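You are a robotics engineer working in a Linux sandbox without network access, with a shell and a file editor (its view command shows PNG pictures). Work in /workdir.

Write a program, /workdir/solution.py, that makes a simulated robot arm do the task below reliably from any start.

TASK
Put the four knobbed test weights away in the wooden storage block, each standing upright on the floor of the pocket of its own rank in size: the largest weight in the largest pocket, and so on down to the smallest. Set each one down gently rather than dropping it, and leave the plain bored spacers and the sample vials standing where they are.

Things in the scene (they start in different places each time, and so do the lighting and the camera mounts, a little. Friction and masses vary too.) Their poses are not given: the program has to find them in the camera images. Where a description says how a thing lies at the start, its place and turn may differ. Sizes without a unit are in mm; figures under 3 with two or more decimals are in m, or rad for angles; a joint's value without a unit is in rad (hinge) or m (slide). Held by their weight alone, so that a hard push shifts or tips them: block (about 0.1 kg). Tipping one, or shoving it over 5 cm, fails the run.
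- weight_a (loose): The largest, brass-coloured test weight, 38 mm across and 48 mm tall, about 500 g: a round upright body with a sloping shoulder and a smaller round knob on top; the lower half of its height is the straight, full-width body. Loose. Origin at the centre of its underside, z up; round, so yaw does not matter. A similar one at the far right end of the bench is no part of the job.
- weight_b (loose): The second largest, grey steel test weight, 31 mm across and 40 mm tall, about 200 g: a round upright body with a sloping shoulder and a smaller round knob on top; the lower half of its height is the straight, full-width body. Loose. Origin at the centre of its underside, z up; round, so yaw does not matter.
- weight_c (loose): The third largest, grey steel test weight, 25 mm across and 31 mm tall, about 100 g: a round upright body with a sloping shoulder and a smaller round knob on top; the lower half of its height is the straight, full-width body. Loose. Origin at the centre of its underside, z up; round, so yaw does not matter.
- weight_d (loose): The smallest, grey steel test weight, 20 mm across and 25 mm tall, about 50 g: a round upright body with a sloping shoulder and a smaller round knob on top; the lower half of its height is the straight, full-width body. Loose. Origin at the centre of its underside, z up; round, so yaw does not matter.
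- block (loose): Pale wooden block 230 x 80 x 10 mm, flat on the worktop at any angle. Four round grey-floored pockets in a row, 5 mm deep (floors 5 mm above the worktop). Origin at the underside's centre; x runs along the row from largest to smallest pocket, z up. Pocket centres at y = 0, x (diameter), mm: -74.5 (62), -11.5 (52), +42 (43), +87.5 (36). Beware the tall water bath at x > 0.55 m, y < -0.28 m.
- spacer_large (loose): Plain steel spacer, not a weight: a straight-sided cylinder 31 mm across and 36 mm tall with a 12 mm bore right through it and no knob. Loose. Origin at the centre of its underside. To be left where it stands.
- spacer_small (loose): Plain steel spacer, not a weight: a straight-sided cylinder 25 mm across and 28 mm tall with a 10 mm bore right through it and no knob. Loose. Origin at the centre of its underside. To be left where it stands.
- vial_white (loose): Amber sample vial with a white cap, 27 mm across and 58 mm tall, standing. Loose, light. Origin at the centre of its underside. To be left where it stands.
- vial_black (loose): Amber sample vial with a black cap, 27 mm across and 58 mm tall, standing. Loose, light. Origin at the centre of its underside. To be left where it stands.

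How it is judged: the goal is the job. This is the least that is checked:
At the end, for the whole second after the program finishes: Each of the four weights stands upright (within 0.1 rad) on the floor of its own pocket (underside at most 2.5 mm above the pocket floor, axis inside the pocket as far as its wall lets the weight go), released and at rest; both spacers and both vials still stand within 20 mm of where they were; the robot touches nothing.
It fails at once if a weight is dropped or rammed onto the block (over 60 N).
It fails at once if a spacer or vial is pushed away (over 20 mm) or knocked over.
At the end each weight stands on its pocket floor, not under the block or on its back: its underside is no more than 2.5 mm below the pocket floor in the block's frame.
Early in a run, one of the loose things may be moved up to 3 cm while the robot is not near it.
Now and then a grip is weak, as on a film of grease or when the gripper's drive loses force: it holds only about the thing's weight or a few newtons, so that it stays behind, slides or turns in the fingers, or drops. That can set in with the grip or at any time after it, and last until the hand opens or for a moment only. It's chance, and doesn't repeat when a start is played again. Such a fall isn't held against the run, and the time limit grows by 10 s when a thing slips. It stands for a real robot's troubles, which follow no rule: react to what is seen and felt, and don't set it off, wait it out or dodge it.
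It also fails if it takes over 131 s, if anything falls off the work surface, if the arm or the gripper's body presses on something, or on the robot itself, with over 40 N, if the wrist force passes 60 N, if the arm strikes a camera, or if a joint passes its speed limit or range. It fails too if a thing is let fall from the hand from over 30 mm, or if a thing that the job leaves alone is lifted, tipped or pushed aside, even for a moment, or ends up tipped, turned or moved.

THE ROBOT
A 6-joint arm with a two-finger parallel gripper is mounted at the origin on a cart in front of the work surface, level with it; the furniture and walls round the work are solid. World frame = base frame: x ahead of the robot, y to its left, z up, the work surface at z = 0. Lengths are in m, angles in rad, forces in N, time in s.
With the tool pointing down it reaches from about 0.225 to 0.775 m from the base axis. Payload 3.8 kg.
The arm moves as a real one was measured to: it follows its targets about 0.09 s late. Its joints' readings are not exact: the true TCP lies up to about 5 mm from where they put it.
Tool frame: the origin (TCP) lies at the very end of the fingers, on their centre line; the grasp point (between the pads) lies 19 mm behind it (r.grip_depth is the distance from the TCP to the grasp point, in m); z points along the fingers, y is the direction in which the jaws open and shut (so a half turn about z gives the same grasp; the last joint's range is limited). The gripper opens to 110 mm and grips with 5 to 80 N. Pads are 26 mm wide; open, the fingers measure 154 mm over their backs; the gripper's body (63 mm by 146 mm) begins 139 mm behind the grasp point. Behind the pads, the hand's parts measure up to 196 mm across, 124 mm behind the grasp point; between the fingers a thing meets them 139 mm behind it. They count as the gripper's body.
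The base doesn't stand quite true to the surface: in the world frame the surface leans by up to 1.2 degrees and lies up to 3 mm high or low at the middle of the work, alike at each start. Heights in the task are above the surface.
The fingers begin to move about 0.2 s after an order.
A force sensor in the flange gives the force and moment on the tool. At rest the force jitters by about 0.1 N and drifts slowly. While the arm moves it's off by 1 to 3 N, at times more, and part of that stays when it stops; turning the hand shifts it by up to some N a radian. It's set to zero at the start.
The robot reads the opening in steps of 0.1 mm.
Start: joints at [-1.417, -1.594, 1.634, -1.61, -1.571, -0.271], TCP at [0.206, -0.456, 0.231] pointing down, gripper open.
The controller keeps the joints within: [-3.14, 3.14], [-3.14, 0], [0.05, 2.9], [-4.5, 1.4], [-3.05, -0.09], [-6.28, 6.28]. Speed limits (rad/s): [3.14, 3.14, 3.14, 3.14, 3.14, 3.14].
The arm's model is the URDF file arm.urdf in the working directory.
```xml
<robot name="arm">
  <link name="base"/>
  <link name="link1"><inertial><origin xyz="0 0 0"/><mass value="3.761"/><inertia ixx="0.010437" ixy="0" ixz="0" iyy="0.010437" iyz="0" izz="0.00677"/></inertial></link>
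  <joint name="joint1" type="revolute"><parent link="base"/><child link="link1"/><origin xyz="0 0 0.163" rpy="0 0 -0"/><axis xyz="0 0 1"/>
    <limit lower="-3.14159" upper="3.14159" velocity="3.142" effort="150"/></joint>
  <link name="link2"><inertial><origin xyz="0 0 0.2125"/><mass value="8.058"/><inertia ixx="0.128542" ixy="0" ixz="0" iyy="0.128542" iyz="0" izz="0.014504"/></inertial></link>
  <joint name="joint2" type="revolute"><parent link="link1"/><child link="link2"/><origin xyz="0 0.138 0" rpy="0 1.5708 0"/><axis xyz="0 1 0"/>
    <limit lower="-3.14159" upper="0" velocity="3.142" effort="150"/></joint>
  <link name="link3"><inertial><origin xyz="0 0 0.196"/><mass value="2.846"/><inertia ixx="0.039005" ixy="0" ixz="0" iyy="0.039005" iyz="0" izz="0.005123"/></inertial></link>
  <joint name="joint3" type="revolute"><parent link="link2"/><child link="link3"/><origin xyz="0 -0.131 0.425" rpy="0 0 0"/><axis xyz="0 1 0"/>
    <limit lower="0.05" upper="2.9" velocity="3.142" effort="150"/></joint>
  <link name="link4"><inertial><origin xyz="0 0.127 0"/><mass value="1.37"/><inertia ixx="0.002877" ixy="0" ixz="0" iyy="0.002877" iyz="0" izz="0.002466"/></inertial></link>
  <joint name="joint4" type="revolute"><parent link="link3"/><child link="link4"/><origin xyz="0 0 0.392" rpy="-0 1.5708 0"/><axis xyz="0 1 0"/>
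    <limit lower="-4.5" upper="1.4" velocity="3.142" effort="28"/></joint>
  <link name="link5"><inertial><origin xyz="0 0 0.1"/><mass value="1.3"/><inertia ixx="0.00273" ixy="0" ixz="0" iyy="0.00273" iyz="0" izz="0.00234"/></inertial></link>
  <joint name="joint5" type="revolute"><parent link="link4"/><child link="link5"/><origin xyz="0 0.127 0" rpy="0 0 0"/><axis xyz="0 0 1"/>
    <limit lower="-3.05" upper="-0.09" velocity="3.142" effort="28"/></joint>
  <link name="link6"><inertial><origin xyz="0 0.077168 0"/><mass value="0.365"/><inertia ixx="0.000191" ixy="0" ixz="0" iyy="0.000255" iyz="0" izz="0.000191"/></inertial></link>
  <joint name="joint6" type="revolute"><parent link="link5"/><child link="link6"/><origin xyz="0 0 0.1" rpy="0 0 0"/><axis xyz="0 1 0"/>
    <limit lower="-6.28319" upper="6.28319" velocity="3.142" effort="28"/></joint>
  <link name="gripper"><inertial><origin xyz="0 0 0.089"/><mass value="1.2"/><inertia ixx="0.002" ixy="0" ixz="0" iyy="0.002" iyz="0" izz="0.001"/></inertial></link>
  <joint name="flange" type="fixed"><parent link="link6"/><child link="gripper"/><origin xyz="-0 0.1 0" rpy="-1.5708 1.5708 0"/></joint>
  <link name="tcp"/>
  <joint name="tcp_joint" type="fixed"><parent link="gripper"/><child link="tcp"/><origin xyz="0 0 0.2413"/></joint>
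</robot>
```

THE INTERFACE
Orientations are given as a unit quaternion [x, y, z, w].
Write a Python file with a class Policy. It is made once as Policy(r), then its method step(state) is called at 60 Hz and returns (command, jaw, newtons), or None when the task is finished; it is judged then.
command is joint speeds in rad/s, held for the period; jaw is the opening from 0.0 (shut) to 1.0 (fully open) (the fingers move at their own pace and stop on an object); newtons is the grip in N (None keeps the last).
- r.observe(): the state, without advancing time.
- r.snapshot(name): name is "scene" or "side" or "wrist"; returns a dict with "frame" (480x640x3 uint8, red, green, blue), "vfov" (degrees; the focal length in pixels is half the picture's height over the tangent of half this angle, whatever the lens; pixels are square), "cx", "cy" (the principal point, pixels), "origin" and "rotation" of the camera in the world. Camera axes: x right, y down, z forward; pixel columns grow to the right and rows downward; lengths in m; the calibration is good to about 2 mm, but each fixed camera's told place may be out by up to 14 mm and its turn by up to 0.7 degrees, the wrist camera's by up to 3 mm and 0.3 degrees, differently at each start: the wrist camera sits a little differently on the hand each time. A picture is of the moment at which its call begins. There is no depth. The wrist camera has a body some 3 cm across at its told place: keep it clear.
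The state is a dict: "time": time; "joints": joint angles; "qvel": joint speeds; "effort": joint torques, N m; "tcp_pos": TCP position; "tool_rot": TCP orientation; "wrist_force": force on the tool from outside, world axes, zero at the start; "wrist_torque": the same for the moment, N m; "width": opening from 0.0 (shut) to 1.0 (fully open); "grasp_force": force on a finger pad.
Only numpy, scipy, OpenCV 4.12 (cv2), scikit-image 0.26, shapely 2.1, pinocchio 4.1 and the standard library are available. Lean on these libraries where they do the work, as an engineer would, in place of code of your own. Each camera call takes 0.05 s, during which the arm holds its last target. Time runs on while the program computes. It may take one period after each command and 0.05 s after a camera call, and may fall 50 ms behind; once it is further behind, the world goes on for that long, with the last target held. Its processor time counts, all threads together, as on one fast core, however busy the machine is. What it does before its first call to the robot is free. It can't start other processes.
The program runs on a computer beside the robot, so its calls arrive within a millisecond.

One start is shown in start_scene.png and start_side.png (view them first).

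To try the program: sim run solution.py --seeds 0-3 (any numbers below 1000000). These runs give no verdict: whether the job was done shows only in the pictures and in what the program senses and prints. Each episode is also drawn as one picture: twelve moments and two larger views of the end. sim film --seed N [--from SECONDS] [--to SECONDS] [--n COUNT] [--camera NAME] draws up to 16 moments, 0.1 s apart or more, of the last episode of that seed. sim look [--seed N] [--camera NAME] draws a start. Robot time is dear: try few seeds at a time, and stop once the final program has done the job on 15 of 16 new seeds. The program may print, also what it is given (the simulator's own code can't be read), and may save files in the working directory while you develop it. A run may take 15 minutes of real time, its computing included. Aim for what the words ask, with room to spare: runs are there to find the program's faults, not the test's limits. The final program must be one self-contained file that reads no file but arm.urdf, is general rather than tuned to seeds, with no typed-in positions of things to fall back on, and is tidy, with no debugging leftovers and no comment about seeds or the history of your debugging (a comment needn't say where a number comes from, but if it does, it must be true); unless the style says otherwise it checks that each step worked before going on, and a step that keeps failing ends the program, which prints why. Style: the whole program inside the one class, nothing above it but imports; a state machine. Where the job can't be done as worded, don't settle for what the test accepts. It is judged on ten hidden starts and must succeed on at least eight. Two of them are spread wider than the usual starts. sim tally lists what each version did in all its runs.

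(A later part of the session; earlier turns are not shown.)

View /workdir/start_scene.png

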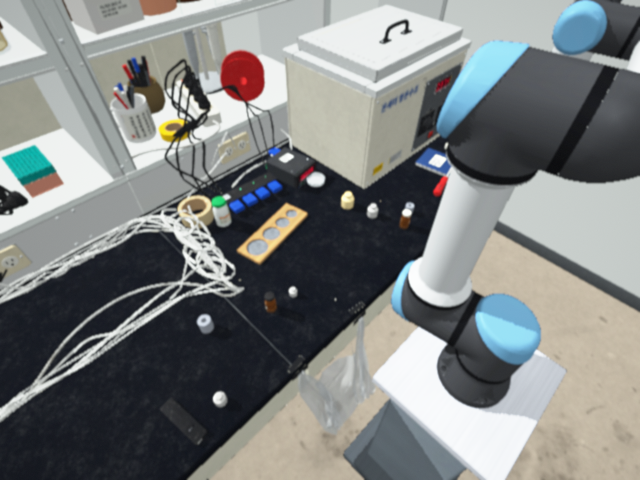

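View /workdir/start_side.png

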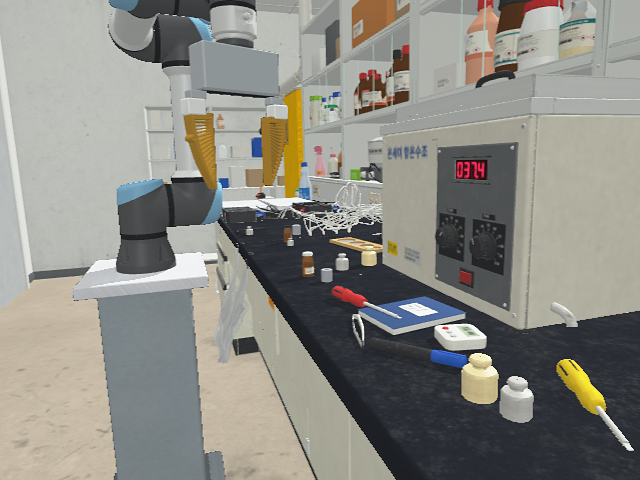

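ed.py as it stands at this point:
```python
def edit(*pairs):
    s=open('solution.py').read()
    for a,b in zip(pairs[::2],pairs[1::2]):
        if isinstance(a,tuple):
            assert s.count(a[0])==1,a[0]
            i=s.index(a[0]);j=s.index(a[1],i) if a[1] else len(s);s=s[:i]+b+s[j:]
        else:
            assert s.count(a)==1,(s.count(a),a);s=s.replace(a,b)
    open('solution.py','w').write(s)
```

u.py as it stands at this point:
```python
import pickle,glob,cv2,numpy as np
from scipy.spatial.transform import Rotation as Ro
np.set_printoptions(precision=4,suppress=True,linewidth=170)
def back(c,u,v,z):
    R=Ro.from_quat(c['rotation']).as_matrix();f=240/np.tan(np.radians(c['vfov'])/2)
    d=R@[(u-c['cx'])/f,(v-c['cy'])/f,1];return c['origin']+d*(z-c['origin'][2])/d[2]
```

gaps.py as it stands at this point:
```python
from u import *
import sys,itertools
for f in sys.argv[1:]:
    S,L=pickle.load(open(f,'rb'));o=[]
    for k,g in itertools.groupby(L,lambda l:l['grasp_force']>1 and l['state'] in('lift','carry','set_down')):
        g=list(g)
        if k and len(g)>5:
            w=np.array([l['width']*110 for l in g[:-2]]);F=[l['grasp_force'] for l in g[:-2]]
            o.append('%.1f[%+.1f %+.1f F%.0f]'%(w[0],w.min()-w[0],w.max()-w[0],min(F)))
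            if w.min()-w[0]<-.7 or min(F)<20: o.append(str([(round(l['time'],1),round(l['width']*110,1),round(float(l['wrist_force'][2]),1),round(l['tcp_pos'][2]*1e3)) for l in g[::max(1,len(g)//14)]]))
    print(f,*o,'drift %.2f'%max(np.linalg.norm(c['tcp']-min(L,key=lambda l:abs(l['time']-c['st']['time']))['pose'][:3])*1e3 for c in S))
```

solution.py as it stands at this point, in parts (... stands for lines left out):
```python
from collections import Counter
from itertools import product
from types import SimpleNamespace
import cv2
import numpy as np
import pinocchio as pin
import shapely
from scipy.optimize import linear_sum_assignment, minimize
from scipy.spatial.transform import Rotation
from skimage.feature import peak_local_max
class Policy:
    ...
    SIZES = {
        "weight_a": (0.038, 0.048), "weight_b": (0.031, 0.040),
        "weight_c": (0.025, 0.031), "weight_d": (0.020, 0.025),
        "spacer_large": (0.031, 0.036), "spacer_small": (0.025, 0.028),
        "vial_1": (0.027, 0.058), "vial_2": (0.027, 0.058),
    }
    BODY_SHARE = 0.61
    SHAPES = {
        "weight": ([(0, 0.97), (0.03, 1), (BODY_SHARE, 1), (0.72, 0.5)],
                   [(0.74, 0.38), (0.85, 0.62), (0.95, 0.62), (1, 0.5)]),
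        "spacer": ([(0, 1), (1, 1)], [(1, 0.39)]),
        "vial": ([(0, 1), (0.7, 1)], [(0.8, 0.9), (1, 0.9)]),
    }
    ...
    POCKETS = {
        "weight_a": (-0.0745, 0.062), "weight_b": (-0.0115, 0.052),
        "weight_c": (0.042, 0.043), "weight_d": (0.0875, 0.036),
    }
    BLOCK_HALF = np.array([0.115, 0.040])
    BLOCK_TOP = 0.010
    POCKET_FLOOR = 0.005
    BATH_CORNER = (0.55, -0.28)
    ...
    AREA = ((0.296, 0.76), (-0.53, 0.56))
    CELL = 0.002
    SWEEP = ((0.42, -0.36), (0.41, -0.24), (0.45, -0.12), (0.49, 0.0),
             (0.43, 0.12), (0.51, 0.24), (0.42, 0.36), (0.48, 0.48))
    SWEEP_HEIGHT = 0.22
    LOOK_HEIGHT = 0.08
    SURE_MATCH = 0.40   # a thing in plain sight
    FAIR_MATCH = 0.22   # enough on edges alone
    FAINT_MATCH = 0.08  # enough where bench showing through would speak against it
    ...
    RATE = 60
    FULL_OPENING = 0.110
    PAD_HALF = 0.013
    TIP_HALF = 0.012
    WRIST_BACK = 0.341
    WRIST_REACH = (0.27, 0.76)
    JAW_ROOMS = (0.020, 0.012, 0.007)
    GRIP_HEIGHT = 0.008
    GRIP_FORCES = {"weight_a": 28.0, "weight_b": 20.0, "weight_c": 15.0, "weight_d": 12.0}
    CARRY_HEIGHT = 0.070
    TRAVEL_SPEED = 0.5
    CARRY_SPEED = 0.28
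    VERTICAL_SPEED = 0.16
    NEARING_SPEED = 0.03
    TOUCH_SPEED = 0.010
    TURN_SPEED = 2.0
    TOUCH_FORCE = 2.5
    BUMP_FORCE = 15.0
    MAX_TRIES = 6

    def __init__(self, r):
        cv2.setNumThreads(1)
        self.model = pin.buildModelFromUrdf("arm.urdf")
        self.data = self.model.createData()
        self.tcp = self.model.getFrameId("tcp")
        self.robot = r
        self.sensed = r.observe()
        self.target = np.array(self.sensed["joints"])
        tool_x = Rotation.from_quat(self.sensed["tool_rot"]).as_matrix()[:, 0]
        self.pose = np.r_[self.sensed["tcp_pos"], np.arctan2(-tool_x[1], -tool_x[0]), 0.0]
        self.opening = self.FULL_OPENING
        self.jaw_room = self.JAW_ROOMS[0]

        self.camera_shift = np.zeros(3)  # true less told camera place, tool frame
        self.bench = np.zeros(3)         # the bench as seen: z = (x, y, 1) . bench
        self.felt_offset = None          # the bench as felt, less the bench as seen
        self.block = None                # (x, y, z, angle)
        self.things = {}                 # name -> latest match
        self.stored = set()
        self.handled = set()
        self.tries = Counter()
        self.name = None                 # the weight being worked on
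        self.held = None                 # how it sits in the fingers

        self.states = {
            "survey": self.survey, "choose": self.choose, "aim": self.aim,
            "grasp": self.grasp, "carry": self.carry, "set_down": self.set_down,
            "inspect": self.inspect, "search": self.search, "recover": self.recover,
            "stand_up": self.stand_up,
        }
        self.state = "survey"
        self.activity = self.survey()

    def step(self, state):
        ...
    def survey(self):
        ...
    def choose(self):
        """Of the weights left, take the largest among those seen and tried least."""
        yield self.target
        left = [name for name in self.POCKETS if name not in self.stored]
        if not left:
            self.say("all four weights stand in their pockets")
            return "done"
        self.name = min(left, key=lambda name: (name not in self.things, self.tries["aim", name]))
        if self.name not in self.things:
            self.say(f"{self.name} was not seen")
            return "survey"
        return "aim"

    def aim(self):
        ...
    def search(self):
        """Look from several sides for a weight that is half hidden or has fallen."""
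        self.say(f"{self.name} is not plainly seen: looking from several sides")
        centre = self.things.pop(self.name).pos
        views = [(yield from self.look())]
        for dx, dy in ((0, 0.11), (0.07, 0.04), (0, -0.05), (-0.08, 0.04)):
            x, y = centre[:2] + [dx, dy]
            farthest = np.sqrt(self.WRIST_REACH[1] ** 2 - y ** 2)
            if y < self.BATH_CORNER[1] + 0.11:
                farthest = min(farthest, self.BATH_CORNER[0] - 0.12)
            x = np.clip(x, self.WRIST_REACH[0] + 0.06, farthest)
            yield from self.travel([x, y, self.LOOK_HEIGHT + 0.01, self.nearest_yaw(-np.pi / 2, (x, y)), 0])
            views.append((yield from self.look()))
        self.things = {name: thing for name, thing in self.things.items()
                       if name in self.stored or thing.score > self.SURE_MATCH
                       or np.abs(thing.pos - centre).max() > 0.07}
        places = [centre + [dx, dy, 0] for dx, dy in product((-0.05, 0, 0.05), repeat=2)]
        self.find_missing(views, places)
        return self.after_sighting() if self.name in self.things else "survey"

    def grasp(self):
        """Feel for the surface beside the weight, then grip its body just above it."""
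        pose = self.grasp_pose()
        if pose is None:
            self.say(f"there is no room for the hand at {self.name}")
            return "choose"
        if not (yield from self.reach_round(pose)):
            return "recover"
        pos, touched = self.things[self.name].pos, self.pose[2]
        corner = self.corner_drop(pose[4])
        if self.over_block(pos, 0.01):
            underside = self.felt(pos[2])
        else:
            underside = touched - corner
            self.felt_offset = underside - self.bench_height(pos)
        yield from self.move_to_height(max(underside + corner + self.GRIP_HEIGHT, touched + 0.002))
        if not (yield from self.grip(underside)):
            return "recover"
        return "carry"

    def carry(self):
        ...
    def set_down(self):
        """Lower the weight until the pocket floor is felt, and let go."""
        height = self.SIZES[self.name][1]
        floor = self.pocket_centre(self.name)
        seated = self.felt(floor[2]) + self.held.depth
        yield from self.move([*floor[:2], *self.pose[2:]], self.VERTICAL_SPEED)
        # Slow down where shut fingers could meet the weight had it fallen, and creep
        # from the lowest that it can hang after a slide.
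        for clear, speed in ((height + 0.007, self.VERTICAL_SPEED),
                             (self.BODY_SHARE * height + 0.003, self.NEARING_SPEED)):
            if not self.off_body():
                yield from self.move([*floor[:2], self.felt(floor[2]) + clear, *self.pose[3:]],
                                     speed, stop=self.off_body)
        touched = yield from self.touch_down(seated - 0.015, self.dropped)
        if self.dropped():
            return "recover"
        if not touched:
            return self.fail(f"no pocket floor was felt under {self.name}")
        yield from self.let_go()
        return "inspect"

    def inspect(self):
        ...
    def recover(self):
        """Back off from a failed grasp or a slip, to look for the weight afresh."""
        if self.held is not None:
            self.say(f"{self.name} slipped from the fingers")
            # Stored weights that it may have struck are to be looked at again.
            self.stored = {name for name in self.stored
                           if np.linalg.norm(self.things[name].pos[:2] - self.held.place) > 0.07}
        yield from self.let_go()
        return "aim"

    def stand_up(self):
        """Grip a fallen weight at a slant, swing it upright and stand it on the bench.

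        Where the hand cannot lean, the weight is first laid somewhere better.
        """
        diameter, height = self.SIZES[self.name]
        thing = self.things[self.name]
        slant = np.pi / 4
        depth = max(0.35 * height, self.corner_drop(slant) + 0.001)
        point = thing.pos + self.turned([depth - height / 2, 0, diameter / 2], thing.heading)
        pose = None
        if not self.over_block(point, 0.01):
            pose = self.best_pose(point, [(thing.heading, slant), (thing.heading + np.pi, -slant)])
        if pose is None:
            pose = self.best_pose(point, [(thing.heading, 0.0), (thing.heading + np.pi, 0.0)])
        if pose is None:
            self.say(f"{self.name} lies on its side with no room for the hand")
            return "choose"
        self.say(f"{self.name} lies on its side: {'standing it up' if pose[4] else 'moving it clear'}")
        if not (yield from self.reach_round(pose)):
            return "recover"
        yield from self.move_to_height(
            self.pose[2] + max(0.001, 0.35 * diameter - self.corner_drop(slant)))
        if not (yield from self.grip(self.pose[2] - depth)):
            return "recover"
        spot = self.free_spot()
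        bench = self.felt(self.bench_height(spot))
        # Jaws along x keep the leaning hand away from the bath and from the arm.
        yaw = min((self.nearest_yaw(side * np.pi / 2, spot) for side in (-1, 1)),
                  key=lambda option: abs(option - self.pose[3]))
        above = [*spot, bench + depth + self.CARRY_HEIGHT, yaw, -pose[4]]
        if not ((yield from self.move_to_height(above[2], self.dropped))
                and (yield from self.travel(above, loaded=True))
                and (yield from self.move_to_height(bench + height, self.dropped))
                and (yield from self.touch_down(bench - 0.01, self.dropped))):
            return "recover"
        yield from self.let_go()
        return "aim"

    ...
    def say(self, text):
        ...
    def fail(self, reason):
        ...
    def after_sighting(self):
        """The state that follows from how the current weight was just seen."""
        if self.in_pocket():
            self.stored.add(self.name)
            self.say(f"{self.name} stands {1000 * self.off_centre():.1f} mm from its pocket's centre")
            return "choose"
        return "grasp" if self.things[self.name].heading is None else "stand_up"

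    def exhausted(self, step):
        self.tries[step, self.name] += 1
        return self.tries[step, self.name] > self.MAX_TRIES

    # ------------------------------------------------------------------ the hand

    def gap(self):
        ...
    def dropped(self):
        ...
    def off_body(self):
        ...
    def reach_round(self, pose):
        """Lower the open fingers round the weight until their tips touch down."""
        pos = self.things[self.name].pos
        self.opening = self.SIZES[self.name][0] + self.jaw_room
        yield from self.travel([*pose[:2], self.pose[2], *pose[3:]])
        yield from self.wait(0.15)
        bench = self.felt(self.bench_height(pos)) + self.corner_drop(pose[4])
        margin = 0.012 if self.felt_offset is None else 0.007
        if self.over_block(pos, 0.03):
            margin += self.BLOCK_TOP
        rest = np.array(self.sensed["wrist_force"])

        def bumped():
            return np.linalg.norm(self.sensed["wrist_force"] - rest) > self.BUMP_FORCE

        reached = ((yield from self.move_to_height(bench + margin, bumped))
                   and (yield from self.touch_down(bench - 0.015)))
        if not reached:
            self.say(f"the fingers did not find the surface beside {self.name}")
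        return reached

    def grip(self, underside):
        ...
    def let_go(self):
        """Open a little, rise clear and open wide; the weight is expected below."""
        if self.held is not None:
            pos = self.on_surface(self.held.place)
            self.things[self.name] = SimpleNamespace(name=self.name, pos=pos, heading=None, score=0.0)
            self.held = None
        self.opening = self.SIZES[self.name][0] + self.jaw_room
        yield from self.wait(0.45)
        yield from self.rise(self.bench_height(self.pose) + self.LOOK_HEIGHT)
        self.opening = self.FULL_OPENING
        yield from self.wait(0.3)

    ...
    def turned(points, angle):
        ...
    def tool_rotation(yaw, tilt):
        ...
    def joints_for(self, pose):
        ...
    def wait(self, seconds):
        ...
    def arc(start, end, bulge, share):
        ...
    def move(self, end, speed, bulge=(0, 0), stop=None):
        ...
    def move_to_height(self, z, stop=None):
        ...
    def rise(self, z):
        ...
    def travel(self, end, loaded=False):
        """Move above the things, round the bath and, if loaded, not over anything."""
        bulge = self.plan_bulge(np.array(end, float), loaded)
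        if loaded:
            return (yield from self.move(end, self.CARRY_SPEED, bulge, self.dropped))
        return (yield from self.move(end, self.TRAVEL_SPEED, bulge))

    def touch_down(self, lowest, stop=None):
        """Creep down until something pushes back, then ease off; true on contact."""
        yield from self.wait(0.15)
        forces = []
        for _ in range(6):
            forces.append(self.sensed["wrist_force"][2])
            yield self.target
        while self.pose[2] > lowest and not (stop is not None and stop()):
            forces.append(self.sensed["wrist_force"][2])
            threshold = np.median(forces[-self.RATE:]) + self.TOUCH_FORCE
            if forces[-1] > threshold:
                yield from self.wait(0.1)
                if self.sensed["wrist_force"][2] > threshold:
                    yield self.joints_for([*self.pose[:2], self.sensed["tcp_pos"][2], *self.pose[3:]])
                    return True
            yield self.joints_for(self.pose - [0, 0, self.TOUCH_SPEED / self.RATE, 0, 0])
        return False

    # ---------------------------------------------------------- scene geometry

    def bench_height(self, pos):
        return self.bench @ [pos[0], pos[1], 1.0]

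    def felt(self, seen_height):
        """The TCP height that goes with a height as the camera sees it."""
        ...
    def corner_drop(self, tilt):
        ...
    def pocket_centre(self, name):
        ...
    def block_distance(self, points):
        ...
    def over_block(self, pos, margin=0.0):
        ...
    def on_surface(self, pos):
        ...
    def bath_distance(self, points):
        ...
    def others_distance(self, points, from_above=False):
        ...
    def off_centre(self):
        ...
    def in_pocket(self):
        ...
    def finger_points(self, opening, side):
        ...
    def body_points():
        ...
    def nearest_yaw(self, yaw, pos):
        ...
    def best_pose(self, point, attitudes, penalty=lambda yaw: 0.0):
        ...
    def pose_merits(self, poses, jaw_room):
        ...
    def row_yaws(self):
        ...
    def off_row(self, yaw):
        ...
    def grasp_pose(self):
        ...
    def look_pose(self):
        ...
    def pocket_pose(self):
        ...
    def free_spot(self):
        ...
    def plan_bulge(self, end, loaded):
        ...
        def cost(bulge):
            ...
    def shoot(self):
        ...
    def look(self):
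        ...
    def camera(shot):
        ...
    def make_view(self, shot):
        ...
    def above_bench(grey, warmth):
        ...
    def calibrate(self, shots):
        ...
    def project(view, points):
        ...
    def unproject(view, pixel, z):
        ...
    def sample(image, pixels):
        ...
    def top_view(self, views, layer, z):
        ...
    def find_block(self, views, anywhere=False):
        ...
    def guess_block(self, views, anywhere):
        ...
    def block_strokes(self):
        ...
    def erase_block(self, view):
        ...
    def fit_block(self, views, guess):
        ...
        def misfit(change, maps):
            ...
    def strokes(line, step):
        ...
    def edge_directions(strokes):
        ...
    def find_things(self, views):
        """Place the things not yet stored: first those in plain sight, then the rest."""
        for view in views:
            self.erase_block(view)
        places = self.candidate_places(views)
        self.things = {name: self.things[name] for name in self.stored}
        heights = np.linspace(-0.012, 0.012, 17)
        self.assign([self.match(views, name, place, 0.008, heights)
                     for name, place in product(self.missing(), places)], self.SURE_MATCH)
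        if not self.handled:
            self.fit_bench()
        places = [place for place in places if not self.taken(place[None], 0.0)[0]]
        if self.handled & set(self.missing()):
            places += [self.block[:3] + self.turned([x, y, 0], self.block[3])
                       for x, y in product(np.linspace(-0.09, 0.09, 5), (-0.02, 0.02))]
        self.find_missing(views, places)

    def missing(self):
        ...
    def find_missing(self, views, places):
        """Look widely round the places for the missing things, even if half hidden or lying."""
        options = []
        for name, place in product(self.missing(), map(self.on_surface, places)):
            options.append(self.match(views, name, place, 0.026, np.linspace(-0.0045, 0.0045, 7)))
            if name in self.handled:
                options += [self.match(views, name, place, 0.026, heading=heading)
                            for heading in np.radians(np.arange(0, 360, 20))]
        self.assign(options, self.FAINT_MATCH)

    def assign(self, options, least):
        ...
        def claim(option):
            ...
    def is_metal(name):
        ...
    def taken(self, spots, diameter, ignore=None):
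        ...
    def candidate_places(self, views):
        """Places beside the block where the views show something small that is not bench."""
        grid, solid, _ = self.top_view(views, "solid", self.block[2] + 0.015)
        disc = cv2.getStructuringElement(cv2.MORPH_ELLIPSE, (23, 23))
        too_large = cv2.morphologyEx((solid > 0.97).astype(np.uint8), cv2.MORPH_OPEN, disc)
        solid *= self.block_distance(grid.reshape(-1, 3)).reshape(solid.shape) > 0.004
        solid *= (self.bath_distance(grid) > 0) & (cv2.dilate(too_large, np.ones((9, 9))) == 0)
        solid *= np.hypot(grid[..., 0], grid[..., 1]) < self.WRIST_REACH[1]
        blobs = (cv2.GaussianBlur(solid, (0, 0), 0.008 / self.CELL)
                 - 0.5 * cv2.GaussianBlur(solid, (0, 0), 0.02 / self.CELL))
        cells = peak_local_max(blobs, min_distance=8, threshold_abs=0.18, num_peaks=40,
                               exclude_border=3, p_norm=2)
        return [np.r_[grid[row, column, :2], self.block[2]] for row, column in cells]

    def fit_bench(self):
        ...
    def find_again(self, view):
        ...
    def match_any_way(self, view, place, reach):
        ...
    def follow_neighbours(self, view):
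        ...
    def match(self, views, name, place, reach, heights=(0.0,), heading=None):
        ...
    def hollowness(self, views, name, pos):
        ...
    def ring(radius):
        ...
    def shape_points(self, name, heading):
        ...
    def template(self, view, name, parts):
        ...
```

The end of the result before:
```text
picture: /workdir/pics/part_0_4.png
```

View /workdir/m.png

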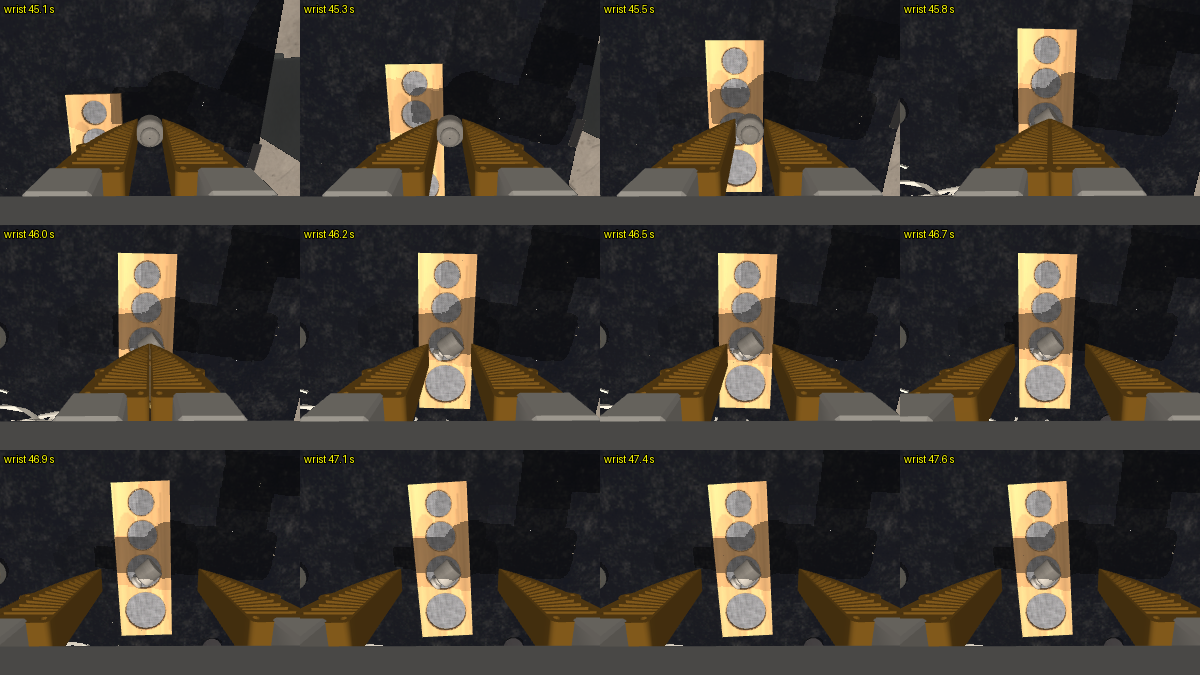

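```bash
cd /workdir; python3 - <<'E'
from ed import edit
edit('"""Of the weights left, take the largest among those seen and tried least."""','"""Take the largest weight left; one that is unseen or hemmed in waits its turn."""',
'''key=lambda name: (name not in self.things, self.tries["aim", name]))''','''key=lambda name: (
            name not in self.things, self.tries["room", name], name not in self.handled))''',
'''            self.say(f"there is no room for the hand at {self.name}")
            return "choose"''','''            return self.put_off()''',
'''            self.say(f"{self.name} lies on its side with no room for the hand")
            return "choose"''','''            return self.put_off()''',
"    def exhausted(self",'''    def put_off(self):
        """Leave a hemmed-in weight for later: the others may be what is in the way."""
        reason = f"there is no room for the hand at {self.name}"
        if self.exhausted("room"):
            return self.fail(reason)
        self.say(reason)
        return "choose"

    def exhausted(self''',
'''        self.find_missing(views, places)
        return self.after_sighting()''','''        if self.name in self.handled:
            places += [place for place in self.candidate_places(views)
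                       if np.abs(place - centre).max() > 0.07]
        self.find_missing(views, places)
        return self.after_sighting()''',
"        places = [place for place in places if not self.taken(place[None], 0.0)[0]]\n","",
"        if self.handled & set(self.missing()):","        places = self.candidate_places(views)\n        if self.handled & set(self.missing()):",
'''        places = self.candidate_places(views)
        self.things = {name: self.things[name] for name in self.stored}
''','''        self.things = {name: self.things[name] for name in self.stored}
        places = self.candidate_places(views)
''',
'"""Places beside the block where','"""Free places beside the block where',
"        return [np.r_[grid[row, column, :2], self.block[2]] for row, column in cells]","""        places = grid[tuple(cells.T)]
        places[:, 2] = self.block[2]
        return list(places[~self.taken(places, 0.0)])""",
("        options = []\n        for name, place in product(self.missing(), map","        self.assign(options, self.FAINT"),
'''        places = [self.on_surface(place) for place in places]
        heights = np.linspace(-0.0045, 0.0045, 7)
        options = []
        for name in self.missing():
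            standing = [self.match(views, name, place, 0.026, heights) for place in places]
            options += standing
            if name in self.handled:
                leads = sorted(standing, key=lambda option: -option.score)[:5]
                options += [self.match(views, name, self.on_surface(lead.pos), 0.024, heights[1::2], heading)
                            for lead, heading in product(leads, np.radians(np.arange(0, 360, 15)))]
''')
s=open('wrap.txt').read()
s=s.replace("s.prev=None","s.prev=None; s.file=f'd/run_{int(time.time()*1e6)%10**9}.pkl'; print(s.file); s.saved=False")
s=s[:s.index("        if o is None:")]+"""        if o is None or (st['time']>129 and not s.saved):
            s.saved=True; pickle.dump((s.shots,s.log),open(s.file,'wb'))
        return o
"""
open('wrap.txt','w').write(s)
E
sed 's/weight_a=.09,weight_b=.005,weight_c=.06,weight_d=-.012/weight_a=-1,weight_b=.005,weight_c=-1,weight_d=-1/' drop.txt | cat solution.py wrap.txt - > t2.py; sim run t2.py --seeds 4,5,6 > l2.txt; cat l2.txt | grep -v "\-> set_down\|-> choose\|-> survey None\|-> aim\|touch T"
```

```text
seed 4: ran (139.43 s, 11.2 s of it while the program computed)
  peaks (forces smoothed over 0.04 s; joint_speed as a share of its limit): {'wrist_N': 11.38, 'joint_speed': 0.63}
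  printed:
    d/run_138012630.pkl
        sl0.55 ss0.63 v10.56 v20.23 wa0.65 wb0.60 wc0.61 wd0.60 [ 2.4 -0.7 -0. ]
    [ 10.6 s]   -> grasp weight_a 0.69 [ 0.462  0.412 -0.005] None yaw/tilt [-1.57  0.  ]
    [ 22.2 s] weight_a stands 1.0 mm from its pocket's centre
    [ 23.8 s]   -> grasp weight_b 0.71 [ 0.408 -0.204 -0.001] None yaw/tilt [-1.57  0.  ]
    [ 28.7 s] FORCED DROP
    [ 29.3 s] weight_b slipped from the fingers
    [ 29.3 s]   -> recover weight_b 0.00 [0.521 0.101 0.   ] None yaw/tilt [-1.43  0.  ]
    [ 30.6 s] weight_b is not plainly seen: looking from several sides
    [ 30.6 s]   -> search weight_b  yaw/tilt [-1.4  0. ]
    [ 34.6 s] weight_b lies on its side: moving it clear
        sl0.55 ss0.63 v10.56 v20.23 wa0.54 wb0.26 wc0.61 wd0.60 [ 2.4 -0.7 -0. ]
    [ 34.6 s]   -> stand_up weight_b 0.26 [0.526 0.114 0.002] 1.0471975511965976 yaw/tilt [-1.57  0.  ]
    [ 48.1 s] weight_b lies on its side: standing it up
    [ 48.1 s]   -> stand_up weight_b 0.61 [ 0.441  0.096 -0.003] 1.5707963267948966 yaw/tilt [-1.57 -0.  ]
    [ 61.6 s]   -> grasp weight_b 0.69 [ 0.441  0.084 -0.003] None yaw/tilt [-1.57  0.  ]
    [ 72.0 s] weight_b stands 1.4 mm from its pocket's centre
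    [ 73.6 s]   -> grasp weight_c 0.64 [ 0.402 -0.261 -0.   ] None yaw/tilt [-1.4  0. ]
    [ 85.4 s] weight_c is not seen standing in its pocket
    [ 86.2 s] weight_c is not plainly seen: looking from several sides
    [ 86.2 s]   -> search weight_c  yaw/tilt [-1.22  0.  ]
    [ 90.4 s] weight_c lies on its side: moving it clear
        sl0.55 ss0.63 v10.56 v20.23 wa0.54 wb0.40 wc0.27 wd0.60 [ 2.4 -0.7 -0. ]
    [ 90.4 s]   -> stand_up weight_c 0.27 [0.494 0.033 0.003] 1.5707963267948966 yaw/tilt [-1.57  0.  ]
    [103.1 s] weight_c lies on its side: standing it up
    [103.1 s]   -> stand_up weight_c 0.57 [ 0.41   0.046 -0.002] 1.5707963267948966 yaw/tilt [-1.57 -0.  ]
    [116.3 s]   -> grasp weight_c 0.73 [ 0.41   0.034 -0.002] None yaw/tilt [-1.57  0.  ]
    [126.0 s] weight_c stands 1.3 mm from its pocket's centre
    [127.5 s]   -> grasp weight_d 0.63 [ 0.469 -0.32  -0.001] None yaw/tilt [-2.97  0.  ]
    [137.7 s] weight_d stands 1.8 mm from its pocket's centre
    [137.8 s] all four weights stand in their pockets
seed 5: ran (92.38 s, 6.87 s of it while the program computed)
  peaks (forces smoothed over 0.04 s; joint_speed as a share of its limit): {'wrist_N': 10.87, 'joint_speed': 0.65}
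  printed:
    d/run_138053952.pkl
        sl0.47 ss0.48 v10.57 v20.30 wa0.58 wb0.55 wc0.56 wd0.51 [ 3.4  0.1 -0. ]
    [ 12.3 s]   -> grasp weight_a 0.72 [ 0.475 -0.286 -0.001] None yaw/tilt [-3.67  0.  ]
    [ 24.7 s] weight_a stands 1.5 mm from its pocket's centre
    [ 26.0 s]   -> grasp weight_b 0.71 [ 0.545  0.358 -0.005] None yaw/tilt [-0.17  0.  ]
    [ 31.0 s] FORCED DROP
    [ 32.1 s]    touch False z=74.4 expect 9.4 gap 0.5
    [ 32.1 s] weight_b slipped from the fingers
    [ 32.1 s]   -> recover weight_b 0.00 [0.486 0.084 0.001] None yaw/tilt [-0.15  0.  ]
    [ 33.3 s] weight_b is not plainly seen: looking from several sides
    [ 33.3 s]   -> search weight_b  yaw/tilt [-0.17  0.  ]
    [ 38.1 s] weight_b lies on its side: standing it up
        sl0.47 ss0.48 v10.57 v20.30 wa0.52 wb0.33 wc0.56 wd0.51 [ 3.4  0.1 -0. ]
    [ 38.1 s]   -> stand_up weight_b 0.33 [ 0.474 -0.018  0.   ] 1.5707963267948966 yaw/tilt [-1.57 -0.  ]
    [ 54.3 s]   -> grasp weight_b 0.77 [ 0.468 -0.027 -0.003] None yaw/tilt [-0.17  0.  ]
    [ 64.6 s] weight_b stands 0.4 mm from its pocket's centre
    [ 65.4 s] weight_a stands 2.2 mm from its pocket's centre
    [ 67.7 s]   -> grasp weight_c 0.65 [ 0.454 -0.407 -0.001] None yaw/tilt [-2.97  0.  ]
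    [ 79.2 s] weight_c stands 0.6 mm from its pocket's centre
    [ 80.5 s]   -> grasp weight_d 0.64 [ 0.419 -0.205 -0.001] None yaw/tilt [-3.32  0.  ]
    [ 90.8 s] weight_d stands 0.7 mm from its pocket's centre
    [ 90.9 s] all four weights stand in their pockets
seed 6: ran (104.65 s, 7.0 s of it while the program computed)
  peaks (forces smoothed over 0.04 s; joint_speed as a share of its limit): {'wrist_N': 11.4, 'joint_speed': 0.71}
  printed:
    d/run_138181108.pkl
        sl0.56 ss0.69 v10.62 v20.37 wa0.71 wb0.65 wc0.59 wd0.62 [ 0.3  0.1 -0. ]
    [ 11.6 s]   -> grasp weight_a 0.72 [ 0.353  0.211 -0.   ] None yaw/tilt [0.35 0.  ]
    [ 23.6 s] weight_a stands 0.7 mm from its pocket's centre
    [ 24.9 s]   -> grasp weight_b 0.59 [ 0.408 -0.243  0.003] None yaw/tilt [0.17 0.  ]
    [ 29.8 s] FORCED DROP
    [ 30.4 s] weight_b slipped from the fingers
    [ 30.4 s]   -> recover weight_b 0.00 [0.579 0.019 0.004] None yaw/tilt [0.41 0.  ]
    [ 31.6 s] weight_b is not plainly seen: looking from several sides
    [ 31.6 s]   -> search weight_b  yaw/tilt [0.35 0.  ]
    [ 36.9 s] weight_b lies on its side: moving it clear
        sl0.56 ss0.69 v10.62 v20.37 wa0.59 wb0.24 wc0.59 wd0.62 [ 0.3  0.1 -0. ]
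    [ 36.9 s]   -> stand_up weight_b 0.24 [0.579 0.025 0.007] 2.0943951023931953 yaw/tilt [-1.57  0.  ]
    [ 50.9 s] weight_b lies on its side: standing it up
    [ 50.9 s]   -> stand_up weight_b 0.48 [ 0.52   0.117 -0.   ] 1.7453292519943295 yaw/tilt [-2.62 -0.  ]
    [ 64.8 s]   -> grasp weight_b 0.75 [ 0.52   0.103 -0.   ] None yaw/tilt [-2.62  0.  ]
    [ 75.5 s] weight_b stands 0.1 mm from its pocket's centre
    [ 78.3 s] weight_a stands 0.2 mm from its pocket's centre
    [ 79.7 s]   -> grasp weight_c 0.61 [ 0.445 -0.127  0.002] None yaw/tilt [0.35 0.  ]
    [ 90.2 s] weight_c stands 1.1 mm from its pocket's centre
    [ 92.5 s]   -> grasp weight_d 0.60 [ 0.488  0.409 -0.002] None yaw/tilt [3.49 0.  ]
    [103.0 s] weight_d stands 1.3 mm from its pocket's centre
    [103.2 s] all four weights stand in their pockets
seed 4 drawn, picture: /workdir/pics/film_30_4.png
seed 5 drawn, picture: /workdir/pics/film_30_5.png
seed 6 drawn, picture: /workdir/pics/film_30_6.png
3 run
```

```bash
cd /workdir; python3 -c "
from u import *
S,L=pickle.load(open('d/run_138012630.pkl','rb'))
for l in L[::8]:
  if 76<l['time']<85: print(round(l['time'],2),l['state'],(l['tcp_pos']*1000).round(1),l['wrist_force'].round(1),round(l['width']*110,1),round(l['grasp_force'],1))
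"; sim film --seed 4 --from 76.5 --to 85.5 --n 16 --camera wrist | tee f.txt; cp $(grep -o '/workdir.*png' f.txt) m.png; python3 gaps.py d/run_138053952.pkl d/run_138181108.pkl d/run_19614083.pkl | cut -c1-200
```

View /workdir/m.png

```text
76.03 grasp [ 401.8 -260.9    8.9] [-0.1  0.6  0.4] 45.0 0.0
76.16 grasp [ 401.7 -260.8    9.2] [ 0.4  0.7 -0.6] 40.2 0.0
76.29 grasp [ 401.7 -260.8    9.2] [ 0.1  0.9 -0.1] 21.6 15.0
76.42 grasp [ 401.7 -260.8    9.2] [ 0.4  0.7 -0.2] 21.6 15.0
76.56 carry [ 401.6 -260.7    9.4] [ 0.2  0.7 -1.3] 21.6 15.0
76.69 carry [ 401.5 -260.5   15.9] [ 0.4  0.7 -1.9] 21.6 15.0
76.83 carry [ 401.6 -260.7   32.3] [-1.6  1.3 -1.8] 21.6 15.0
76.96 carry [ 401.7 -260.8   52.9] [ 0.   1.6 -1.3] 21.6 15.0
77.09 carry [ 401.8 -260.9   70.5] [ 0.8  0.9 -0.6] 21.6 15.0
77.22 carry [ 401.9 -260.9   78.5] [-0.4  0.6 -0.6] 21.6 15.0
77.36 carry [ 402.1 -258.4   79.1] [ 0.1  0.1 -1.2] 21.6 15.0
77.49 carry [ 403.7 -249.3   78.9] [-0.5 -0.5 -0. ] 21.6 15.0
77.62 carry [ 406.9 -233.7   78.7] [-0.3  0.1 -0.2] 20.3 14.8
77.76 carry [ 412.  -211.9   78.5] [-0.5  0.6  0.3] 20.3 14.8
77.89 carry [ 419.2 -185.1   78.1] [-1.7  0.4  0.3] 20.3 14.8
78.03 carry [ 428.8 -154.6   77.7] [ 0.2  1.  -1.2] 20.3 14.8
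78.16 carry [ 440.8 -121.5   77.3] [-0.9  0.1 -0. ] 20.3 14.8
78.29 carry [454.9 -87.6  76.9] [-0.8  2.1 -0.8] 20.3 14.8
78.42 carry [470.5 -54.2  76.5] [-0.8  3.2 -1.3] 20.3 14.8
78.56 carry [486.6 -22.8  76.1] [ 0.1  0.5 -0.6] 20.3 14.8
78.69 carry [502.2   5.   75.7] [ 0.4  0.3 -1.3] 20.3 14.8
78.83 carry [516.1  28.   75.3] [ 0.5  0.2 -2.3] 20.3 14.8
78.96 carry [526.9  45.2  75.1] [ 0.7  2.  -0.2] 20.3 14.8
79.09 carry [533.8  55.9  74.9] [ 0.   2.  -0.5] 20.3 14.8
79.22 carry [536.2  59.5  74.9] [ 0.2  1.2 -1.1] 20.3 14.8
79.41 set_down [536.4  59.7  74.9] [-0.3  0.9 -0.8] 20.3 14.8
79.54 set_down [536.6  59.7  74.9] [-0.4  0.7 -1. ] 20.3 14.8
79.67 set_down [537.1  59.7  72.2] [0.4 0.6 0.4] 20.3 14.8
79.81 set_down [537.   59.7  55.6] [-0.2  1.3 -0.8] 20.3 14.8
79.94 set_down [536.4  59.8  41.3] [ 0.6  0.8 -2.1] 20.3 14.8
80.08 set_down [536.7  59.7  39.2] [-0.2  1.4 -0.4] 20.3 14.8
80.21 set_down [536.8  59.7  37. ] [-0.3  1.2 -0.7] 20.3 14.8
80.34 set_down [536.8  59.7  33.5] [-0.2  1.2 -0.2] 20.3 14.8
80.47 set_down [536.8  59.7  29.5] [-0.4  0.6 -0.2] 20.3 14.8
80.61 set_down [536.7  59.7  26.2] [-0.7  0.6 -0.8] 20.3 14.8
80.74 set_down [536.7  59.7  24.2] [-0.3  0.6 -0.8] 20.3 14.8
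80.88 set_down [536.7  59.7  23.8] [-0.1  0.9 -0.6] 20.3 14.8
81.01 set_down [536.7  59.7  23.8] [-0.3  0.5 -0.8] 20.3 14.8
81.14 set_down [536.8  59.7  23.1] [-0.2  0.8 -0.7] 20.3 14.8
81.28 set_down [536.8  59.7  21.8] [ 0.1  0.4 -0.7] 20.3 14.8
81.41 set_down [536.8  59.7  20.5] [-0.1  0.9 -0.3] 20.3 14.8
81.54 set_down [536.8  59.7  19.1] [ 0.5  1.3 -0.4] 20.3 14.8
81.67 set_down [536.8  59.7  17.8] [ 0.1  1.1 -0.5] 20.3 14.8
81.81 set_down [536.7  59.7  16.5] [ 0.2  0.9 -0.4] 20.3 14.8
81.94 set_down [536.8  59.7  15.1] [-0.1  0.7 -0.3] 20.3 14.8
82.08 set_down [536.8  59.7  13.8] [-0.3  1.1 -0.6] 20.3 14.8
82.21 set_down [536.8  59.7  12.5] [-0.1  0.6 -0.2] 20.3 14.8
82.34 set_down [536.8  59.7  11.1] [-0.1  0.8 -0.3] 20.3 14.8
82.47 set_down [536.9  59.7  10. ] [-0.1  0.8  2. ] 20.4 14.8
82.61 set_down [536.9  59.7   9.5] [-0.1  0.9  1.7] 20.5 14.8
82.74 set_down [536.9  59.7   9.2] [-0.4  0.9  1.8] 20.5 14.8
82.88 set_down [536.9  59.7   8.8] [-0.4  0.9  1.9] 20.6 14.8
83.01 set_down [536.9  59.7   8.3] [-0.5  1.1  1.9] 20.7 14.8
83.14 set_down [536.9  59.7   7.3] [-0.7  0.9  2. ] 20.8 14.8
83.28 set_down [536.9  59.7   6. ] [-0.1  0.9  1.5] 20.9 14.8
83.41 set_down [536.9  59.7   4.7] [-0.2  0.9  1.6] 21.1 14.8
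83.54 set_down [536.9  59.7   3.3] [-0.3  0.7  1.9] 21.2 14.8
83.67 set_down [537.1  59.7   2.1] [-0.9  1.2  5.8] 21.3 15.4
83.81 set_down [537.2  59.7   2. ] [-0.4  1.3  4.6] 21.5 14.6
83.94 set_down [537.1  59.7   2.2] [-0.3  1.2  3.2] 21.4 14.8
84.08 set_down [536.9  59.7   2.1] [-1.9  1.1  3.7] 35.9 12.1
84.21 set_down [536.9  59.7   2.1] [-1.9  1.2  3.6] 35.9 12.1
84.34 set_down [536.6  59.7   3.2] [ 0.   0.5 -6.8] 37.0 11.5
84.47 set_down [536.2  60.   12.9] [ 0.6  2.3 -5.4] 39.2 12.6
84.61 set_down [536.3  60.   31.2] [-1.   2.1 -5.8] 40.9 13.0
84.74 set_down [536.6  59.9  51.9] [ 0.4  0.8 -3.1] 42.7 16.3
84.88 set_down [536.7  60.1  68.3] [ 0.   4.3 -4.2] 44.5 19.7
picture: /workdir/pics/part_1_4.png
d/run_138053952.pkl 34.4[+0.0 +0.0 F28] 27.6[+0.0 +0.0 F20] [(29.1, 27.6, 0.1, 3), (29.3, 27.6, -4.0, 5), (29.4, 27.6, -3.7, 19), (29.6, 27.6, -2.0, 42), (29.7, 27.6, -1.6, 63), (29.9, 27.6, -1.6, 72)
d/run_138181108.pkl 34.5[-0.1 +0.0 F28] 27.6[+0.0 +0.0 F20] [(27.9, 27.6, 0.2, 9), (28.0, 27.6, -3.5, 11), (28.2, 27.6, -2.3, 25), (28.3, 27.6, -2.3, 47), (28.5, 27.6, -1.1, 68), (28.6, 27.6, -2.1, 78
d/run_19614083.pkl 34.4[+0.0 +0.0 F28] 34.4[+0.0 +0.0 F28] 27.8[+0.0 +0.0 F20] [(63.1, 27.8, -0.3, 6), (63.6, 27.8, -2.5, 57), (64.1, 27.8, -1.3, 76), (64.7, 27.8, -2.8, 76), (65.2, 27.8, -3.1, 77), (
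```

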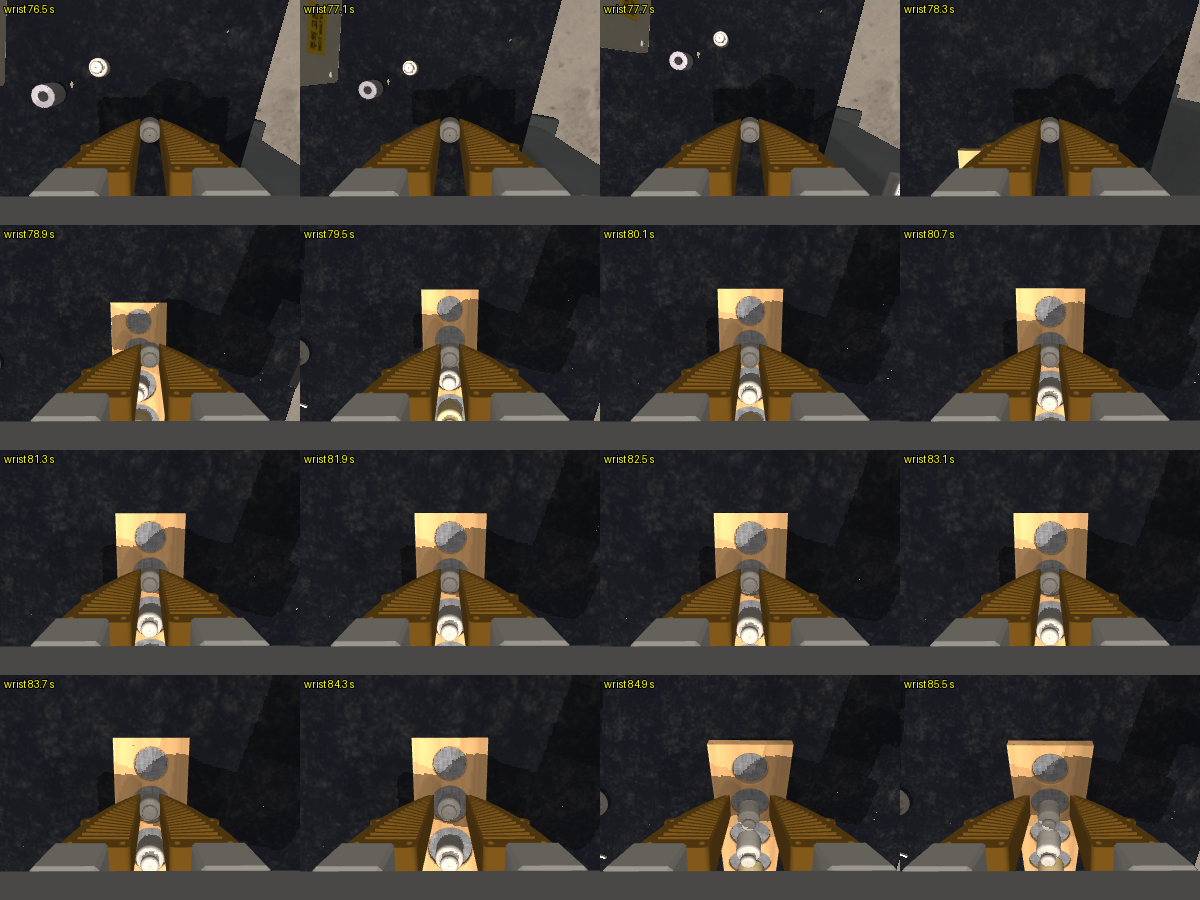

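```bash
cd /workdir; python3 - <<'E'
from ed import edit
edit("GRIP_HEIGHT = 0.008","GRIP_HEIGHT = 0.009",
"        self.block = None   ","        self.floor_offset = None         # a pocket floor as felt, above the bench as seen\n        self.block = None   ",
"        seated = self.felt(floor[2]) + self.held.depth\n","",
("        touched = yield from self.touch_down(seated","        yield from self.let_go()\n        return \"inspect\""),
'''        # A weak grip hardly feels the floor and lets the fingertips slide on into the
        # pocket, so once the floor's height is known they go only a little past it.
        bench = self.bench_height(floor)
        lowest = self.felt(floor[2]) - 0.015 if self.floor_offset is None else bench + self.floor_offset - 0.002
        touched = yield from self.touch_down(lowest + self.held.depth)
        if self.dropped():
            return "recover"
        if not touched and self.floor_offset is None:
            return self.fail(f"no pocket floor was felt under {self.name}")
        if abs(self.gap() - self.held.gap) > self.SLIDE_GAP:
            self.say(f"{self.name} has shifted in the fingers")
        elif touched:
            self.floor_offset = self.pose[2] - self.held.depth - bench
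''',
"self.touch_down(bench - 0.01, self.dropped)","self.touch_down(bench - 0.01)",
"    BUMP_FORCE","    SLIDE_GAP = 0.00025\n    BUMP_FORCE",
("    def touch_down(self","    # ---------------------------------------------------------- scene"),
'''    def touch_down(self, lowest):
        """Creep down until something pushes back, then ease off; true on contact.

        Contact shows in the wrist force or, when a held weight is pushed up
        between the pads, as the jaws spreading under an unchanged grip.
        """
        yield from self.wait(0.15)
        forces = []
        for _ in range(6):
            forces.append(self.sensed["wrist_force"][2])
            yield self.target
        narrowest, squeeze = self.gap(), self.sensed["grasp_force"]
        while self.pose[2] > lowest and not self.dropped():
            forces.append(self.sensed["wrist_force"][2])
            narrowest = min(narrowest, self.gap())
            rest = np.median(forces[-self.RATE:])
            spreading = (self.held is not None and self.gap() > narrowest + self.SLIDE_GAP
                         and self.sensed["grasp_force"] > 0.9 * squeeze)
            threshold = rest + self.TOUCH_FORCE * (0.3 if spreading else 1.0)
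            if forces[-1] > threshold:
                yield from self.wait(0.1)
                if self.sensed["wrist_force"][2] > threshold:
                    yield self.joints_for([*self.pose[:2], self.sensed["tcp_pos"][2], *self.pose[3:]])
                    return True
            yield self.joints_for(self.pose - [0, 0, self.TOUCH_SPEED / self.RATE, 0, 0])
        return False

''',
'''        Contact shows in the wrist force or, when a held weight is pushed up
        between the pads, as the jaws spreading under an unchanged grip.
''','''        A slighter push counts when the jaws spread under an unchanged grip:
        the held weight is then sliding up between the pads.
''',
'''        self.opening = self.SIZES[self.name][0] + self.jaw_room
        yield from self.wait(0.45)
''','''        diameter = self.SIZES[self.name][0]
        # Fingertips spread inside a pocket would jam in it and lift the block.
        over_block = self.over_block(self.pose)
        self.opening = diameter + (0.18 * diameter if over_block and self.opening == 0 else self.jaw_room)
        yield from self.wait(0.45)
        if over_block and self.sensed["grasp_force"] > 1.0:
            self.opening = diameter
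            yield from self.wait(0.4)
''')
E
cat > weak.txt <<'E'
Dev = Policy
class Policy(Dev):
    GRIP_FORCES = {"weight_a": 28.0, "weight_b": 20.0, "weight_c": 5.0, "weight_d": 5.0}
    @property
    def TOUCH_FORCE(s): return 60 if s.held and s.name in('weight_c','weight_d') else 2.5
E
cat solution.py wrap.txt weak.txt > t3.py; sim run t3.py --seeds 7 | grep -v "\-> "; cat solution.py wrap.txt > dev.py; sim run dev.py --seeds 100-107 > l3.txt; grep -v "touch True\|-> \|printed" l3.txt
```

```text
seed 7: ran (64.43 s, 2.48 s of it while the program computed)
  peaks (forces smoothed over 0.04 s; joint_speed as a share of its limit): {'wrist_N': 11.25, 'joint_speed': 0.63}
  printed:
    d/run_478188909.pkl
        sl0.58 ss0.56 v10.51 v20.38 wa0.67 wb0.64 wc0.62 wd0.64 [ 0.5 -1.2  0. ]
    [ 15.3 s]    touch True z=3.2 expect 2.4 gap 58.0
    [ 24.5 s]    touch True z=12.3 expect 13.8 gap 34.5
    [ 26.1 s] weight_a stands 0.4 mm from its pocket's centre
    [ 29.9 s]    touch True z=1.7 expect 2.4 gap 51.0
    [ 37.5 s]    touch True z=11.9 expect 13.0 gap 27.6
    [ 39.1 s] weight_b stands 0.4 mm from its pocket's centre
    [ 42.6 s]    touch True z=0.7 expect 1.1 gap 45.0
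    [ 48.9 s]    touch False z=10.1 expect 12.7 gap 22.2
    [ 50.5 s] weight_c stands 0.4 mm from its pocket's centre
    [ 55.1 s]    touch True z=1.2 expect 1.5 gap 40.0
    [ 61.3 s]    touch False z=10.3 expect 12.4 gap 17.0
    [ 62.9 s] weight_d stands 0.2 mm from its pocket's centre
    [ 63.1 s] all four weights stand in their pockets
seed 7 drawn, picture: /workdir/pics/film_31_7.png
1 run
seed 100: ran (64.68 s, 2.26 s of it while the program computed)
  peaks (forces smoothed over 0.04 s; joint_speed as a share of its limit): {'wrist_N': 10.18, 'joint_speed': 0.58}
    d/run_588393559.pkl
        sl0.52 ss0.61 v10.48 v20.22 wa0.58 wb0.57 wc0.50 wd0.51 [-0.8 -0.9  0. ]
    [ 25.0 s] weight_a stands 1.0 mm from its pocket's centre
    [ 39.6 s] weight_b stands 1.6 mm from its pocket's centre
    [ 50.5 s] weight_c stands 1.2 mm from its pocket's centre
    [ 61.5 s] weight_d has shifted in the fingers
    [ 63.1 s] weight_d stands 1.0 mm from its pocket's centre
    [ 63.3 s] all four weights stand in their pockets
seed 101: ran (63.63 s, 2.33 s of it while the program computed)
  peaks (forces smoothed over 0.04 s; joint_speed as a share of its limit): {'wrist_N': 9.76, 'joint_speed': 0.64}
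    d/run_588381756.pkl
        sl0.60 ss0.62 v10.55 v20.44 wa0.66 wb0.37 wc0.64 wd0.60 [-0.5 -0.2  0. ]
    [ 24.7 s] weight_a stands 1.1 mm from its pocket's centre
    [ 37.0 s] weight_b stands 0.4 mm from its pocket's centre
    [ 48.8 s] weight_c stands 1.3 mm from its pocket's centre
    [ 62.1 s] weight_d stands 0.3 mm from its pocket's centre
    [ 62.2 s] all four weights stand in their pockets
seed 102: ran (62.49 s, 2.12 s of it while the program computed)
  peaks (forces smoothed over 0.04 s; joint_speed as a share of its limit): {'wrist_N': 10.63, 'joint_speed': 0.64}
    d/run_588426653.pkl
        sl0.71 ss0.75 v10.54 v20.47 wa0.44 wb0.63 wc0.60 wd0.68 [ 3.2 -0.9 -0. ]
    [ 22.5 s] weight_a stands 0.6 mm from its pocket's centre
    [ 33.4 s] weight_b stands 0.6 mm from its pocket's centre
    [ 46.2 s] weight_c stands 0.4 mm from its pocket's centre
    [ 61.0 s] weight_d stands 0.1 mm from its pocket's centre
    [ 61.1 s] all four weights stand in their pockets
seed 103: ran (68.34 s, 2.86 s of it while the program computed)
  peaks (forces smoothed over 0.04 s; joint_speed as a share of its limit): {'wrist_N': 8.27, 'joint_speed': 0.68}
    d/run_588395370.pkl
        sl0.56 ss0.61 v10.48 v20.30 wa0.64 wb0.57 wc0.28 wd0.55 [-0.3  0.6 -0. ]
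    [ 24.6 s] weight_a has shifted in the fingers
    [ 26.2 s] weight_a stands 0.1 mm from its pocket's centre
    [ 39.6 s] weight_b stands 5.1 mm from its pocket's centre
    [ 50.6 s] weight_c stands 0.3 mm from its pocket's centre
    [ 55.2 s] weight_d slipped from the fingers
    [ 66.8 s] weight_d stands 1.6 mm from its pocket's centre
    [ 66.9 s] all four weights stand in their pockets
seed 104: ran (67.97 s, 2.55 s of it while the program computed)
  peaks (forces smoothed over 0.04 s; joint_speed as a share of its limit): {'wrist_N': 10.79, 'joint_speed': 0.62}
    d/run_694231117.pkl
        sl0.58 ss0.61 v10.55 v20.41 wa0.70 wb0.58 wc0.63 wd0.54 [-0.5 -1.4  0. ]
    [ 15.6 s] weight_a slipped from the fingers
    [ 27.1 s] weight_a has shifted in the fingers
    [ 28.7 s] weight_a stands 0.9 mm from its pocket's centre
    [ 42.7 s] weight_b stands 1.0 mm from its pocket's centre
    [ 55.3 s] weight_c stands 0.3 mm from its pocket's centre
    [ 66.4 s] weight_d stands 0.2 mm from its pocket's centre
    [ 66.6 s] all four weights stand in their pockets
seed 105: ran (66.79 s, 2.89 s of it while the program computed)
  peaks (forces smoothed over 0.04 s; joint_speed as a share of its limit): {'wrist_N': 18.6, 'joint_speed': 0.64}
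    d/run_696366704.pkl
        sl0.65 ss0.67 v10.40 v20.23 wa0.63 wb0.66 wc0.60 wd0.66 [ 1.9  1.9 -0. ]
    [ 16.2 s] weight_a slipped from the fingers
    [ 30.3 s] weight_a stands 0.6 mm from its pocket's centre
    [ 41.8 s] weight_b stands 0.2 mm from its pocket's centre
    [ 53.9 s] weight_c stands 1.1 mm from its pocket's centre
    [ 65.3 s] weight_d stands 1.1 mm from its pocket's centre
    [ 65.4 s] all four weights stand in their pockets
seed 106: ran (64.85 s, 2.28 s of it while the program computed)
  peaks (forces smoothed over 0.04 s; joint_speed as a share of its limit): {'wrist_N': 10.74, 'joint_speed': 0.69}
    d/run_707340278.pkl
        sl0.54 ss0.58 v10.62 v20.40 wa0.60 wb0.65 wc0.56 wd0.56 [ 1.1 -0.6 -0. ]
    [ 24.1 s] weight_a stands 0.8 mm from its pocket's centre
    [ 35.7 s] weight_b stands 1.3 mm from its pocket's centre
    [ 48.9 s] weight_c stands 0.4 mm from its pocket's centre
    [ 63.3 s] weight_d stands 0.9 mm from its pocket's centre
    [ 63.5 s] all four weights stand in their pockets
seed 107: ran (61.02 s, 2.42 s of it while the program computed)
  peaks (forces smoothed over 0.04 s; joint_speed as a share of its limit): {'wrist_N': 11.59, 'joint_speed': 0.6}
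    d/run_721813934.pkl
        sl0.61 ss0.65 v10.54 v20.44 wa0.72 wb0.67 wc0.58 wd0.55 [ 1.9 -0.2 -0. ]
    [ 23.7 s] weight_a stands 0.9 mm from its pocket's centre
    [ 36.6 s] weight_b stands 0.3 mm from its pocket's centre
    [ 47.7 s] weight_c stands 0.2 mm from its pocket's centre
    [ 57.9 s] weight_d has shifted in the fingers
    [ 59.5 s] weight_d stands 1.7 mm from its pocket's centre
    [ 59.6 s] all four weights stand in their pockets
seed 100 drawn, picture: /workdir/pics/film_39_100.png
seed 101 drawn, picture: /workdir/pics/film_39_101.png
seed 102 drawn, picture: /workdir/pics/film_39_102.png
seed 103 drawn, picture: /workdir/pics/film_39_103.png
seed 104 drawn, picture: /workdir/pics/film_39_104.png
seed 105 drawn, picture: /workdir/pics/film_39_105.png
seed 106 drawn, picture: /workdir/pics/film_39_106.png
seed 107 drawn, picture: /workdir/pics/film_39_107.png
8 run
```

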